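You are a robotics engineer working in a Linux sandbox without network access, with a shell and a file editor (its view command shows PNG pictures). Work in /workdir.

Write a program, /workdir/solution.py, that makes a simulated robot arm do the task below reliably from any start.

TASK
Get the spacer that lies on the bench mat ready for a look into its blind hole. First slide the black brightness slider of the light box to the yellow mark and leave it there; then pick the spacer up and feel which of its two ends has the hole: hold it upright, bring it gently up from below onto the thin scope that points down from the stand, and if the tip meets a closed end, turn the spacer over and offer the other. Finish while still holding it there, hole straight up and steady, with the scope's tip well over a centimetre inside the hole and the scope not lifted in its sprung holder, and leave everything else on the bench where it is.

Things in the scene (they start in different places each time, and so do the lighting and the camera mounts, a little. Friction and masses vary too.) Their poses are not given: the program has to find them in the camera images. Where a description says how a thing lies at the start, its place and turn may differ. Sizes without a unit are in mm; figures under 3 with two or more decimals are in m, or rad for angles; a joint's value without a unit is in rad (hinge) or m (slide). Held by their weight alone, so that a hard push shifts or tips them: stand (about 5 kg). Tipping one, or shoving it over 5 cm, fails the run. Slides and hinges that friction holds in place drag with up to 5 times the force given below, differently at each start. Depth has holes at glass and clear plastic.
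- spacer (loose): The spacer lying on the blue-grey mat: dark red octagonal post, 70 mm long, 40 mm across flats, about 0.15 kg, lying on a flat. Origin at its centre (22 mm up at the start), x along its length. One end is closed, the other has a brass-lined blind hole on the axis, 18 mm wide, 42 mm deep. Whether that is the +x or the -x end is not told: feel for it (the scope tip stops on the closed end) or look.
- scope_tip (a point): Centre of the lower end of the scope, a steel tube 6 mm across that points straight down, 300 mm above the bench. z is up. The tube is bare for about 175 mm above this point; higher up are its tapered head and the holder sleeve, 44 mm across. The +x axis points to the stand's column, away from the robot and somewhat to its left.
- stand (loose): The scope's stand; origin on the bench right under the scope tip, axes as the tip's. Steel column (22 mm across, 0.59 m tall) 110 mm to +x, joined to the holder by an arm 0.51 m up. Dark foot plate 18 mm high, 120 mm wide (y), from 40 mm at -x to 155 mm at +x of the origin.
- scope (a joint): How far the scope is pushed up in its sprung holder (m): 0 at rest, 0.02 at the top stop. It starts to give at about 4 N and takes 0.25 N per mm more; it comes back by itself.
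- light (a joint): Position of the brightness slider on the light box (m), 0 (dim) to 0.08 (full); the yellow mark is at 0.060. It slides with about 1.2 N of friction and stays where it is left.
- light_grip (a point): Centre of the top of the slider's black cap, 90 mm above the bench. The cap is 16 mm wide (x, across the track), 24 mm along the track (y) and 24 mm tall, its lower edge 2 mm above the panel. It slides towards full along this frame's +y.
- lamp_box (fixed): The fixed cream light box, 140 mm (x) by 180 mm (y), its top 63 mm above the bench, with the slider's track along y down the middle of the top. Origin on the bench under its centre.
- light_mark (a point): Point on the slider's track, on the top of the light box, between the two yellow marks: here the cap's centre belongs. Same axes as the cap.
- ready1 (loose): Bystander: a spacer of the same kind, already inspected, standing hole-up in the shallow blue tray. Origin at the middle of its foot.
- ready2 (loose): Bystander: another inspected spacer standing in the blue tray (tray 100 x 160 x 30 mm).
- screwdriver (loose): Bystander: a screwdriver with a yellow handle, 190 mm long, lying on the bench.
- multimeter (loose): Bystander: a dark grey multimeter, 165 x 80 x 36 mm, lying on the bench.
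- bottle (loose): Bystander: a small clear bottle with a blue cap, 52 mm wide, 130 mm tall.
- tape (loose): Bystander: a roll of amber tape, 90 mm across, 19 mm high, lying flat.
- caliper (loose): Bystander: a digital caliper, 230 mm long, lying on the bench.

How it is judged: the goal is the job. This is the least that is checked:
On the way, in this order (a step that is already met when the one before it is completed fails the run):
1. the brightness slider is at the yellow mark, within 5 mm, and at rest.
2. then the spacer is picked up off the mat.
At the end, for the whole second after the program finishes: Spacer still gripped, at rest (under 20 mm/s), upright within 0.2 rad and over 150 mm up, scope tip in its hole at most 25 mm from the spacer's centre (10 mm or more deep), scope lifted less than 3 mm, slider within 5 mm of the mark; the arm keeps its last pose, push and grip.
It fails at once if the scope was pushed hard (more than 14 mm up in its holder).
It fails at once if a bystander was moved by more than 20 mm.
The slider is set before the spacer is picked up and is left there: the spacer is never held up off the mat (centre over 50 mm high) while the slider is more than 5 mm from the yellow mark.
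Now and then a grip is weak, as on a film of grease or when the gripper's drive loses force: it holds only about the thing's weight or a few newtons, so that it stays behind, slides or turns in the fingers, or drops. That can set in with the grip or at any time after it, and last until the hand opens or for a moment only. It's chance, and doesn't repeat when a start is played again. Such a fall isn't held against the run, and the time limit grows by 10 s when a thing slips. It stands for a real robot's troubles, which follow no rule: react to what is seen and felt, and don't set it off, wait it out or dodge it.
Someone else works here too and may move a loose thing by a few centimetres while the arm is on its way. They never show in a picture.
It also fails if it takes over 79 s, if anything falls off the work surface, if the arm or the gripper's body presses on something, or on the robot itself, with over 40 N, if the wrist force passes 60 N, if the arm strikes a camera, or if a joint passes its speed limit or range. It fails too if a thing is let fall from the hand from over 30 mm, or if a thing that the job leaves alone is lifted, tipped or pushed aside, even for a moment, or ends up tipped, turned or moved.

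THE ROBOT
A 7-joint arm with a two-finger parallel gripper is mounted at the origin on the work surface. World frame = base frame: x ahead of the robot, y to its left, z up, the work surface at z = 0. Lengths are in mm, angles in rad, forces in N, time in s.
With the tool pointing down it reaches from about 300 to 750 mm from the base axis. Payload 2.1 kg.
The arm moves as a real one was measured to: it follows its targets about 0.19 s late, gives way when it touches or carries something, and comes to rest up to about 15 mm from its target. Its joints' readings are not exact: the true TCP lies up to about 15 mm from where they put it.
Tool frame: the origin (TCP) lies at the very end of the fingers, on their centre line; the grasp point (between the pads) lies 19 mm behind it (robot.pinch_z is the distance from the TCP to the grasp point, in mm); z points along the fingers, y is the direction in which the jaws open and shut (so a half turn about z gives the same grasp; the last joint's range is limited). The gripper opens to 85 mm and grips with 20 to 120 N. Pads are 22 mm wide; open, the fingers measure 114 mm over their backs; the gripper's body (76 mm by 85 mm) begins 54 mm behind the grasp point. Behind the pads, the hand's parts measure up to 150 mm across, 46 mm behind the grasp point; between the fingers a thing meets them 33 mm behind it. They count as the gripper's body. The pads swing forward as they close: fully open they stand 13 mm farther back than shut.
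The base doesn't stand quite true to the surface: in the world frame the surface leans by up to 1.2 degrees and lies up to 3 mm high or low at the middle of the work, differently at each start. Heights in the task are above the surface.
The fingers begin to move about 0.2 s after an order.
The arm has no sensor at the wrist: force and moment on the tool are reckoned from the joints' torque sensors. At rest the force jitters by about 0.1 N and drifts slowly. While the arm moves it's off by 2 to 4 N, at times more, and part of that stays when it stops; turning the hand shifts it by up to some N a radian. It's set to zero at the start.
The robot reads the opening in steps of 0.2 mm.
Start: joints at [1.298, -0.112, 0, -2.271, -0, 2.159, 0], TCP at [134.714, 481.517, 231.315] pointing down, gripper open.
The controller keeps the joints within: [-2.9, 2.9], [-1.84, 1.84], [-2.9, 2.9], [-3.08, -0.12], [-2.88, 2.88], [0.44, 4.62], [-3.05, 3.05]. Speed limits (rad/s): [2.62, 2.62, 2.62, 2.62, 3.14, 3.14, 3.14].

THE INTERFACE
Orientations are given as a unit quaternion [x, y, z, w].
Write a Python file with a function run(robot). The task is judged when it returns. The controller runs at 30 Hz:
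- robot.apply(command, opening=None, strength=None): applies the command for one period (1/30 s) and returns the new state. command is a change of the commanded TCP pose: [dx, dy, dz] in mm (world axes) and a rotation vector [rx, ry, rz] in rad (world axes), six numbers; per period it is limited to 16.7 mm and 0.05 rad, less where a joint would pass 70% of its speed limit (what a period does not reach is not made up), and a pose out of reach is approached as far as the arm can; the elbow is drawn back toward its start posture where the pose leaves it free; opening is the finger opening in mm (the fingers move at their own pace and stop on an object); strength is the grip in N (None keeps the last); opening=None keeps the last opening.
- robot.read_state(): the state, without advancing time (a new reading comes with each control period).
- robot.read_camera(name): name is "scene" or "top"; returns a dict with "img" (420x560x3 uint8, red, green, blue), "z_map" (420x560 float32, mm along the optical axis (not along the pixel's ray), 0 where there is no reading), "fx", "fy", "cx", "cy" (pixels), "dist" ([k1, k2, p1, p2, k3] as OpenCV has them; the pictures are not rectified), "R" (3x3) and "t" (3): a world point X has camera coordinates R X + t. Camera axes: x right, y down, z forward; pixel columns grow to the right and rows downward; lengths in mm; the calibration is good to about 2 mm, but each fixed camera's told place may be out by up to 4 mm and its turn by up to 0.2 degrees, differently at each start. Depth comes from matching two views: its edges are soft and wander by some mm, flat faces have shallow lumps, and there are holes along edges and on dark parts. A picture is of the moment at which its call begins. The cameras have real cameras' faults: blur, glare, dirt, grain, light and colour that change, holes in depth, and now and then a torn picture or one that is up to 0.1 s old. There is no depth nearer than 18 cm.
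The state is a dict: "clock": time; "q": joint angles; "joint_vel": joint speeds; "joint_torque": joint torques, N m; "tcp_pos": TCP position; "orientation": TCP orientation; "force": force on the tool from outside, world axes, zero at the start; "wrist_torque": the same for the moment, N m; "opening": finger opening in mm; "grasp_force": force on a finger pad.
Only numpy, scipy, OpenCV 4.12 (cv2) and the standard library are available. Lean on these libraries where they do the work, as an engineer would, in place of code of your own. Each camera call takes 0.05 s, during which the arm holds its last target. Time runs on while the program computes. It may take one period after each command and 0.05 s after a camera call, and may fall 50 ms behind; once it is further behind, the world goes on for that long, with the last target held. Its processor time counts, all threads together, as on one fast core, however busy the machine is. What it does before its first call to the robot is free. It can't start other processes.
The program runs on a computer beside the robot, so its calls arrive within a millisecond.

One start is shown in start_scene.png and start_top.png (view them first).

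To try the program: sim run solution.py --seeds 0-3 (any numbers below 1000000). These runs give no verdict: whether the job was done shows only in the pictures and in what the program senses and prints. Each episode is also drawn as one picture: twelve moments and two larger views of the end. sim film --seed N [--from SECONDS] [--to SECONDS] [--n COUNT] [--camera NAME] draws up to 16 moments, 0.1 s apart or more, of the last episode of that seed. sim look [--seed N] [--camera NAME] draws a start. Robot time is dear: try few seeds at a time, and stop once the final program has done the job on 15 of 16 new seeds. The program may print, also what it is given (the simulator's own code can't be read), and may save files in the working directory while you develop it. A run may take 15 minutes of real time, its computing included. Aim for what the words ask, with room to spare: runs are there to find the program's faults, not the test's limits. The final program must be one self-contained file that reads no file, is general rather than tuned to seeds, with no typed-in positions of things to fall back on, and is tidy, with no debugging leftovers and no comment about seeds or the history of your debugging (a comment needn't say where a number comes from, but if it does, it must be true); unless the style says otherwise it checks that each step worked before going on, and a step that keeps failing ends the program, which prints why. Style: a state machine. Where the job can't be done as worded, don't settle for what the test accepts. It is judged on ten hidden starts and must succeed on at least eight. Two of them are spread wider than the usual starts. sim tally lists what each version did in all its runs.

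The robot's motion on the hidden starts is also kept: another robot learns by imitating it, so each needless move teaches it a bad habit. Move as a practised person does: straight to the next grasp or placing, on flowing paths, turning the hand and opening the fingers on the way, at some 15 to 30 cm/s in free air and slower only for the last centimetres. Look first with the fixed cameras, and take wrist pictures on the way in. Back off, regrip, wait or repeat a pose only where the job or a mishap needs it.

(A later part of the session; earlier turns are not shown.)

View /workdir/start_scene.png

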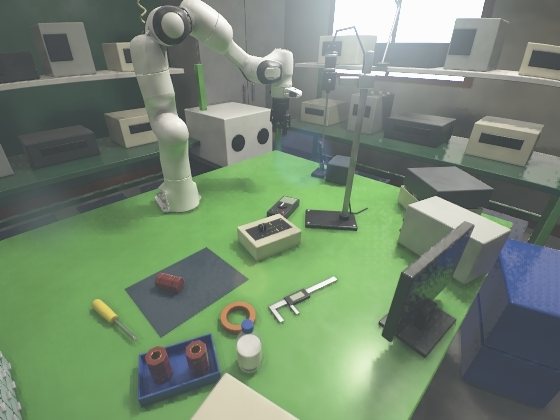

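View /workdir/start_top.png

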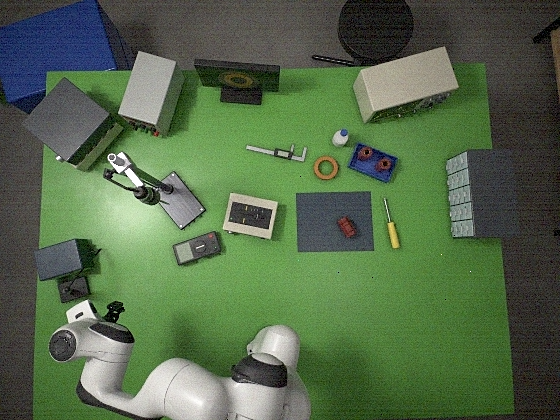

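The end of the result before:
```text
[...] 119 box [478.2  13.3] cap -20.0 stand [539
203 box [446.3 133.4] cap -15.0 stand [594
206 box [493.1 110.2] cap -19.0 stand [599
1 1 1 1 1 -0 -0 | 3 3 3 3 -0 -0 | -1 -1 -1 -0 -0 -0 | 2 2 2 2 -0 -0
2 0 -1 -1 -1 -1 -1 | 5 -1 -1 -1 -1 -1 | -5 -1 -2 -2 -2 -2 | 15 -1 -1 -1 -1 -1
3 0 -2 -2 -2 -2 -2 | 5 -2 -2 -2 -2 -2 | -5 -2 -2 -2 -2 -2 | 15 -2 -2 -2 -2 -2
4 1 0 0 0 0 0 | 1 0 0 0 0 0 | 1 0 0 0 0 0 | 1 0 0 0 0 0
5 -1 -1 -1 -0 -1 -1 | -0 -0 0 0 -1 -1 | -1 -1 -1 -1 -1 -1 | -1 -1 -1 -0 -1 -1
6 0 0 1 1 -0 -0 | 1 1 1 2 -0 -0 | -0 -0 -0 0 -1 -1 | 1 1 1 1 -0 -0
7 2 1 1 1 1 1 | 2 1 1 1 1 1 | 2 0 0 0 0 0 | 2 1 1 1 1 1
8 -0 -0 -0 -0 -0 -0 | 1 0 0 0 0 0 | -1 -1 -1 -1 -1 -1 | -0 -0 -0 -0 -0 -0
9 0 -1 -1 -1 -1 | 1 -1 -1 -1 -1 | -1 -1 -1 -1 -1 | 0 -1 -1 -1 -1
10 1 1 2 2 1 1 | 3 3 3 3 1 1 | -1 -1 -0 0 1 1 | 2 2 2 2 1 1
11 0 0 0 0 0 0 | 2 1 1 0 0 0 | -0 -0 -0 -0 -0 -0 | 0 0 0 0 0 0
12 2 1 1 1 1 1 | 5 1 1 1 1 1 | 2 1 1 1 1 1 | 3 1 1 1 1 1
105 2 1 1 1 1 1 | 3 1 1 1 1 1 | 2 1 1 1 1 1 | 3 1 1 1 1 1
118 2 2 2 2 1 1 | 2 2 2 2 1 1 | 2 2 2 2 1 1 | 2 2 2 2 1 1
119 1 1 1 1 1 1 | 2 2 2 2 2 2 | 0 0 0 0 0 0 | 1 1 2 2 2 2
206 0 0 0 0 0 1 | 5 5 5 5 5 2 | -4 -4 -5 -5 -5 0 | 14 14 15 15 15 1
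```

```bash
cd /workdir && F='s  (survey|reach_slider|grip_cap|slide|reach_spacer|descend|pick|carry|aim|offer|confirm)$|drawn|printed'; sim run solution.py --seeds 206 | grep -vE "$F"; sim run solution.py --seeds 300-305 | tee data/g1.txt | grep -vE "$F"
```

```text
seed 206: ran (32.21 s, 0.17 s of it while the program computed)
  peaks (forces smoothed over 0.04 s; joint_speed as a share of its limit): {'wrist_N': 14.64, 'joint_speed': 0.5}; upsets: ['spacer was moved 22 mm at 8.3 s']
             the spacer slipped out of the fingers
     11.4 s  back_off
     11.4 s  search
             the spacer or the slider is out of sight
     12.2 s  search
             the spacer has moved
             the spacer has moved
     24.1 s  stopped
             the tip met a closed end
     24.1 s  turn_over
    done: the tip is 21 mm deep in the hole and 0.9 mm off its axis; the slider is +1.3 mm from the mark
1 run
seed 300: ran (19.74 s, 0.31 s of it while the program computed)
  peaks (forces smoothed over 0.04 s; joint_speed as a share of its limit): {'wrist_N': 11.41, 'joint_speed': 0.31}; upsets: ['spacer was moved 15 mm at 9.4 s']
    done: the tip is 24 mm deep in the hole and 2.8 mm off its axis; the slider is +1.0 mm from the mark
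seed 301: ran (20.07 s, 0.14 s of it while the program computed)
  peaks (forces smoothed over 0.04 s; joint_speed as a share of its limit): {'wrist_N': 12.49, 'joint_speed': 0.59}; upsets: ['spacer was moved 23 mm at 4.2 s']
    done: the tip is 21 mm deep in the hole and 2.6 mm off its axis; the slider is +2.0 mm from the mark
seed 302: ran (19.53 s, 0.13 s of it while the program computed)
  peaks (forces smoothed over 0.04 s; joint_speed as a share of its limit): {'wrist_N': 13.67, 'joint_speed': 0.43}; upsets: ['spacer was moved 35 mm at 8.2 s']
    done: the tip is 21 mm deep in the hole and 2.3 mm off its axis; the slider is -0.0 mm from the mark
seed 303: ran (19.91 s, 0.14 s of it while the program computed)
  peaks (forces smoothed over 0.04 s; joint_speed as a share of its limit): {'wrist_N': 13.14, 'joint_speed': 0.35}
    done: the tip is 21 mm deep in the hole and 1.9 mm off its axis; the slider is +1.0 mm from the mark
seed 304: ran (19.42 s, 0.12 s of it while the program computed)
  peaks (forces smoothed over 0.04 s; joint_speed as a share of its limit): {'wrist_N': 14.8, 'joint_speed': 0.41}
    done: the tip is 23 mm deep in the hole and 1.6 mm off its axis; the slider is +1.6 mm from the mark
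seed 305: ran (19.87 s, 0.1 s of it while the program computed)
  peaks (forces smoothed over 0.04 s; joint_speed as a share of its limit): {'wrist_N': 10.57, 'joint_speed': 0.38}; upsets: ['spacer was moved 32 mm at 4.1 s']
    done: the tip is 23 mm deep in the hole and 1.3 mm off its axis; the slider is +1.0 mm from the mark
6 run
```

```bash
cd /workdir && sim film --seed 206 --from 9.6 --to 11.8 --n 8 --camera scene; F='s  (survey|reach_slider|grip_cap|slide|reach_spacer|descend|pick|carry|aim|offer|confirm)$|drawn|printed'; sim run solution.py --seeds 306-310 | tee data/g2.txt | grep -vE "$F"; python3 -c "
import cv2,glob,os,numpy as np
f=sorted(glob.glob('pics/part_*_206.png'),key=os.path.getmtime)[-1]; im=cv2.imread(f); print(im.shape)
h=im.shape[0]//2; w=im.shape[1]//4
ims=[cv2.resize((255*(im[r*h:(r+1)*h,c*w:(c+1)*w][int(h*.45):int(h*.72),int(w*.34):int(w*.54)]/255)**.6).astype(np.uint8),(300,300),interpolation=cv2.INTER_CUBIC) for r in (0,1) for c in range(4)]
cv2.imwrite('pics/a.png',np.vstack([np.hstack(ims[:4]),np.hstack(ims[4:])]))"
```

View /workdir/pics/a.png

```text
picture: /workdir/pics/part_7_206.png
seed 306: ran (19.7 s, 0.17 s of it while the program computed)
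  peaks (forces smoothed over 0.04 s; joint_speed as a share of its limit): {'wrist_N': 6.56, 'joint_speed': 0.57}; upsets: ['spacer was moved 31 mm at 3.3 s']
    done: the tip is 23 mm deep in the hole and 1.1 mm off its axis; the slider is +1.0 mm from the mark
seed 307: ran (18.88 s, 0.25 s of it while the program computed)
  peaks (forces smoothed over 0.04 s; joint_speed as a share of its limit): {'wrist_N': 10.71, 'joint_speed': 0.39}
    done: the tip is 23 mm deep in the hole and 1.0 mm off its axis; the slider is +2.0 mm from the mark
seed 308: ran (20.31 s, 0.17 s of it while the program computed)
  peaks (forces smoothed over 0.04 s; joint_speed as a share of its limit): {'wrist_N': 8.74, 'joint_speed': 0.59}; upsets: ['spacer was moved 21 mm at 4.7 s']
    done: the tip is 22 mm deep in the hole and 1.5 mm off its axis; the slider is +1.0 mm from the mark
seed 309: ran (24.33 s, 0.17 s of it while the program computed)
  peaks (forces smoothed over 0.04 s; joint_speed as a share of its limit): {'wrist_N': 11.16, 'joint_speed': 0.45}
     16.6 s  stopped
             the tip met a closed end
     16.6 s  turn_over
    done: the tip is 24 mm deep in the hole and 3.0 mm off its axis; the slider is +0.6 mm from the mark
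seed 310: ran (19.66 s, 0.12 s of it while the program computed)
  peaks (forces smoothed over 0.04 s; joint_speed as a share of its limit): {'wrist_N': 12.57, 'joint_speed': 0.49}
    done: the tip is 25 mm deep in the hole and 1.0 mm off its axis; the slider is -0.6 mm from the mark
5 run
(900, 1200, 3)
```

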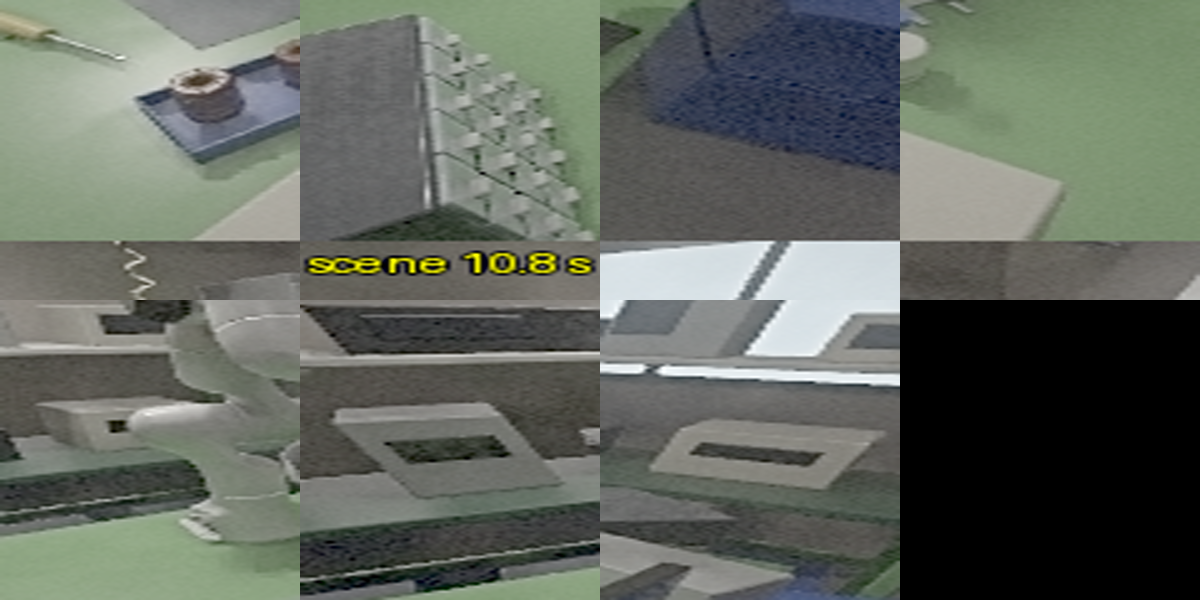

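```bash
cd /workdir && F='s  (survey|reach_slider|grip_cap|slide|reach_spacer|descend|pick|carry|aim|offer|confirm)$|drawn|printed'; sim run solution.py --seeds 311-315 | tee data/g3.txt | grep -vE "$F"; sim tally | tail -12; python3 -c "
import cv2,glob,os,numpy as np
im=cv2.imread('pics/part_7_206.png'); h,w=300,400
ims=[cv2.resize((255*(im[r*h:(r+1)*h,c*w:(c+1)*w][135:210,140:215]/255)**.6).astype(np.uint8),(300,300),interpolation=cv2.INTER_CUBIC) for r in range(3) for c in range(3)]
cv2.imwrite('pics/a.png',np.vstack([np.hstack(ims[:4]),np.hstack(ims[4:8])]))
ims=[]
for s in range(300,316):
    im=cv2.imread(sorted(glob.glob('pics/film_*_%d.png'%s),key=os.path.getmtime)[-1])
    a=cv2.resize(im[775:965,880:1030],(300,380),interpolation=cv2.INTER_CUBIC); cv2.putText(a,str(s),(5,20),0,.6,(0,255,255),2); ims.append(a)
cv2.imwrite('pics/b.png',np.vstack([np.hstack(ims[i:i+4]) for i in range(0,16,4)]))"
```

View /workdir/pics/a.png

View /workdir/pics/b.png

```text
seed 311: ran (19.59 s, 0.16 s of it while the program computed)
  peaks (forces smoothed over 0.04 s; joint_speed as a share of its limit): {'wrist_N': 12.11, 'joint_speed': 0.38}
    done: the tip is 22 mm deep in the hole and 1.2 mm off its axis; the slider is -0.0 mm from the mark
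seed 312: ran (18.9 s, 0.13 s of it while the program computed)
  peaks (forces smoothed over 0.04 s; joint_speed as a share of its limit): {'wrist_N': 10.2, 'joint_speed': 0.57}; upsets: ['spacer was moved 31 mm at 8.8 s']
    done: the tip is 22 mm deep in the hole and 3.3 mm off its axis; the slider is -1.0 mm from the mark
seed 313: ran (19.74 s, 0.14 s of it while the program computed)
  peaks (forces smoothed over 0.04 s; joint_speed as a share of its limit): {'wrist_N': 12.8, 'joint_speed': 0.56}; upsets: ['spacer was moved 16 mm at 3.3 s']
    done: the tip is 21 mm deep in the hole and 1.5 mm off its axis; the slider is +1.0 mm from the mark
seed 314: ran (20.69 s, 0.69 s of it while the program computed)
  peaks (forces smoothed over 0.04 s; joint_speed as a share of its limit): {'wrist_N': 10.67, 'joint_speed': 0.38}; upsets: ['spacer was moved 18 mm at 8.4 s']
             the tip is not steadily deep in the hole
    done: the tip is 26 mm deep in the hole and 3.0 mm off its axis; the slider is +0.0 mm from the mark
seed 315: ran (19.47 s, 0.13 s of it while the program computed)
  peaks (forces smoothed over 0.04 s; joint_speed as a share of its limit): {'wrist_N': 10.25, 'joint_speed': 0.42}
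    done: the tip is 22 mm deep in the hole and 1.0 mm off its axis; the slider is +1.0 mm from the mark
5 run
version 7, dev.py: 4 runs, on seeds 1,4-6; peak wrist force 14 N, highest fall 0 mm, largest shift of a thing to be left alone 0 mm
version 8, dev.py: 2 runs, on seeds 7-8; peak wrist force 14 N, highest fall 0 mm, largest shift of a thing to be left alone 0 mm
version 9, dev.py: 5 runs, on seeds 9-12; peak wrist force 13 N, highest fall 116 mm, largest shift of a thing to be left alone 17 mm
version 10, solution.py: 10 runs, on seeds 100-109; peak wrist force 14 N, highest fall 0 mm, largest shift of a thing to be left alone 0 mm
version 11, dev.py: 1 runs, on seeds 105; peak wrist force 13 N, highest fall 0 mm, largest shift of a thing to be left alone 0 mm
version 12, solution.py: 11 runs, on seeds 110-120; peak wrist force 14 N, highest fall 4 mm, largest shift of a thing to be left alone 0 mm
version 13, dev.py: 2 runs, on seeds 118-119; peak wrist force 13 N, highest fall 0 mm, largest shift of a thing to be left alone 0 mm
version 14, solution.py: 8 runs, on seeds 200-207; peak wrist force 15 N, highest fall 0 mm, largest shift of a thing to be left alone 0 mm
version 15, dev.py: 2 runs, on seeds 203,206; peak wrist force 15 N, highest fall 0 mm, largest shift of a thing to be left alone 0 mm
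version 16, solution.py: 2 runs, on seeds 203,206; peak wrist force 15 N, highest fall 0 mm, largest shift of a thing to be left alone 0 mm
version 17, dev.py: 1 runs, on seeds 206; peak wrist force 15 N, highest fall 0 mm, largest shift of a thing to be left alone 0 mm
version 18, solution.py as it stands: 17 runs, on seeds 206,300-315; peak wrist force 15 N, highest fall 0 mm, largest shift of a thing to be left alone 0 mm
```

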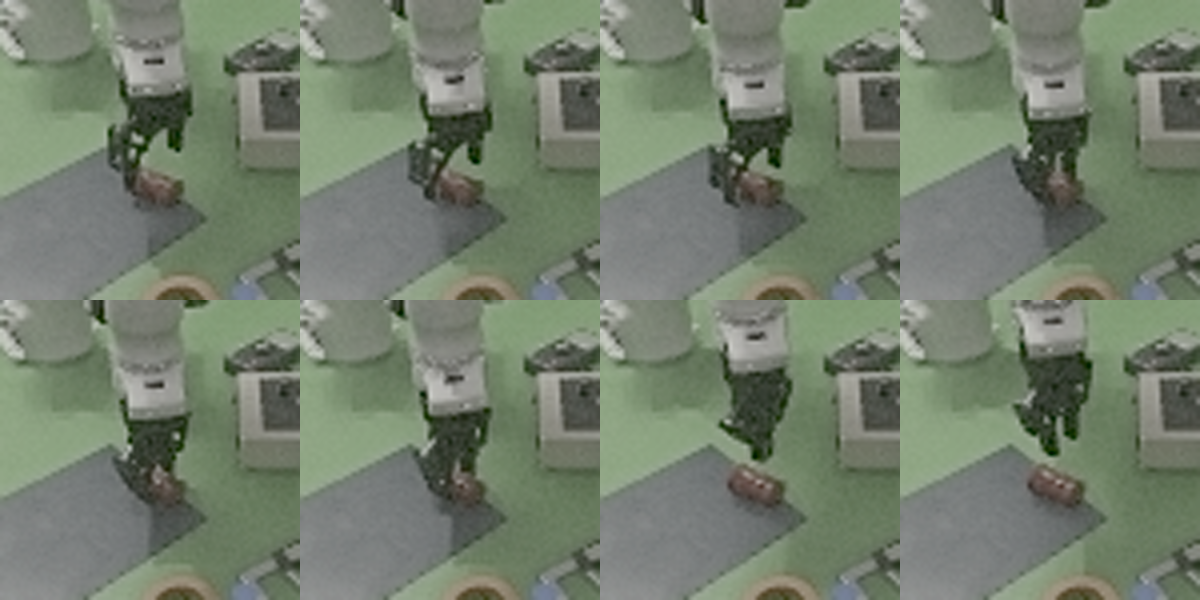

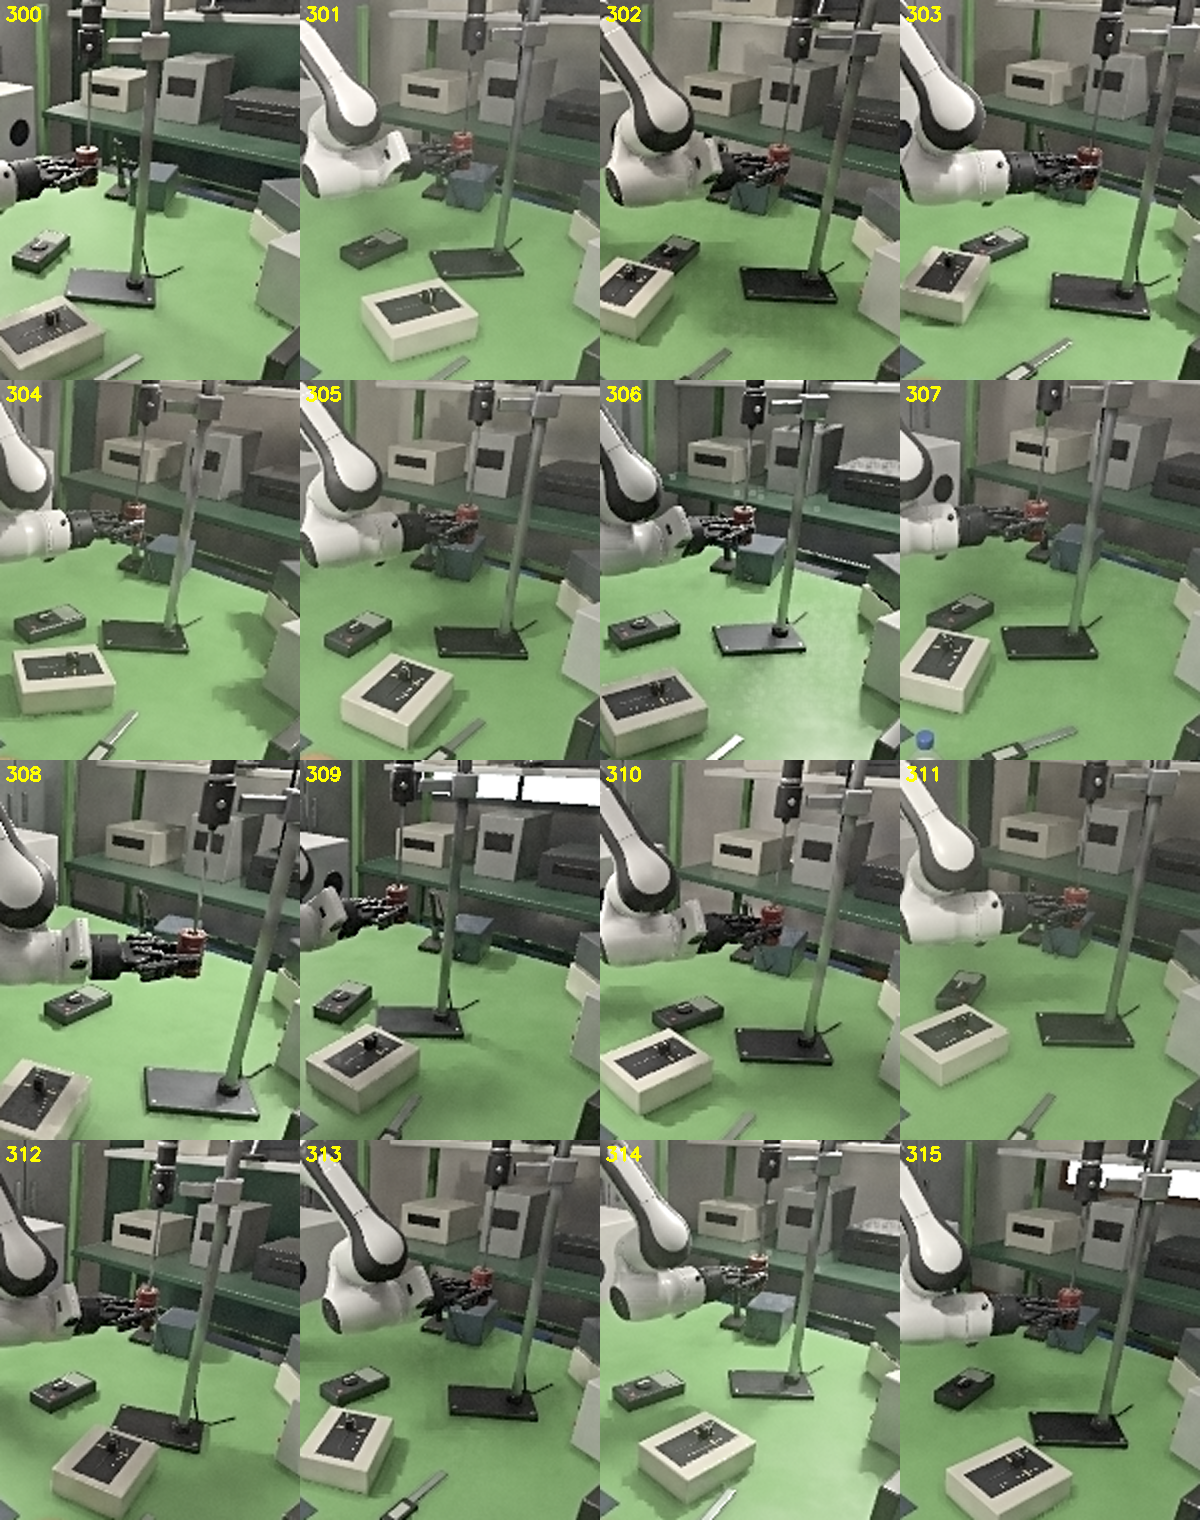

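```bash
cd /workdir && python3 - <<'P'
import re,ast
s=open('solution.py').read(); t=ast.parse(s)
names={n.name for n in ast.walk(t) if isinstance(n,(ast.FunctionDef,ast.ClassDef))}|{n.id for n in ast.walk(t) if isinstance(n,ast.Name) and n.id.isupper()}
print('unused:',[n for n in names if len(re.findall(r'\b%s\b'%n,s))<2 and not n.startswith('__')])
P
grep -nE "^(import|from) |open\(|seed|debug|TODO|print\(|environ" solution.py; wc -l solution.py; sim tally | tail -1; cat data/g[123].txt | grep -c "done:"; cat data/g[123].txt | grep -c "was moved"
```

```text
unused: []
8:from collections import Counter, deque, namedtuple
9:from functools import lru_cache
11:import cv2
12:import numpy as np
13:from scipy import ndimage
14:from scipy.signal import windows
15:from scipy.spatial.transform import Rotation
886:                print(f"{self.robot.read_state()['clock']:5.1f} s  {state.__name__}")
893:            print("stopped:", failure)
899:        print("         " + why)
1311:        print(f"done: the tip is {depth:.0f} mm deep in the hole and {aside:.1f} mm off its axis; "
1385 solution.py
version 18, solution.py as it stands: 17 runs, on seeds 206,300-315; peak wrist force 15 N, highest fall 0 mm, largest shift of a thing to be left alone 0 mm
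16
9
```

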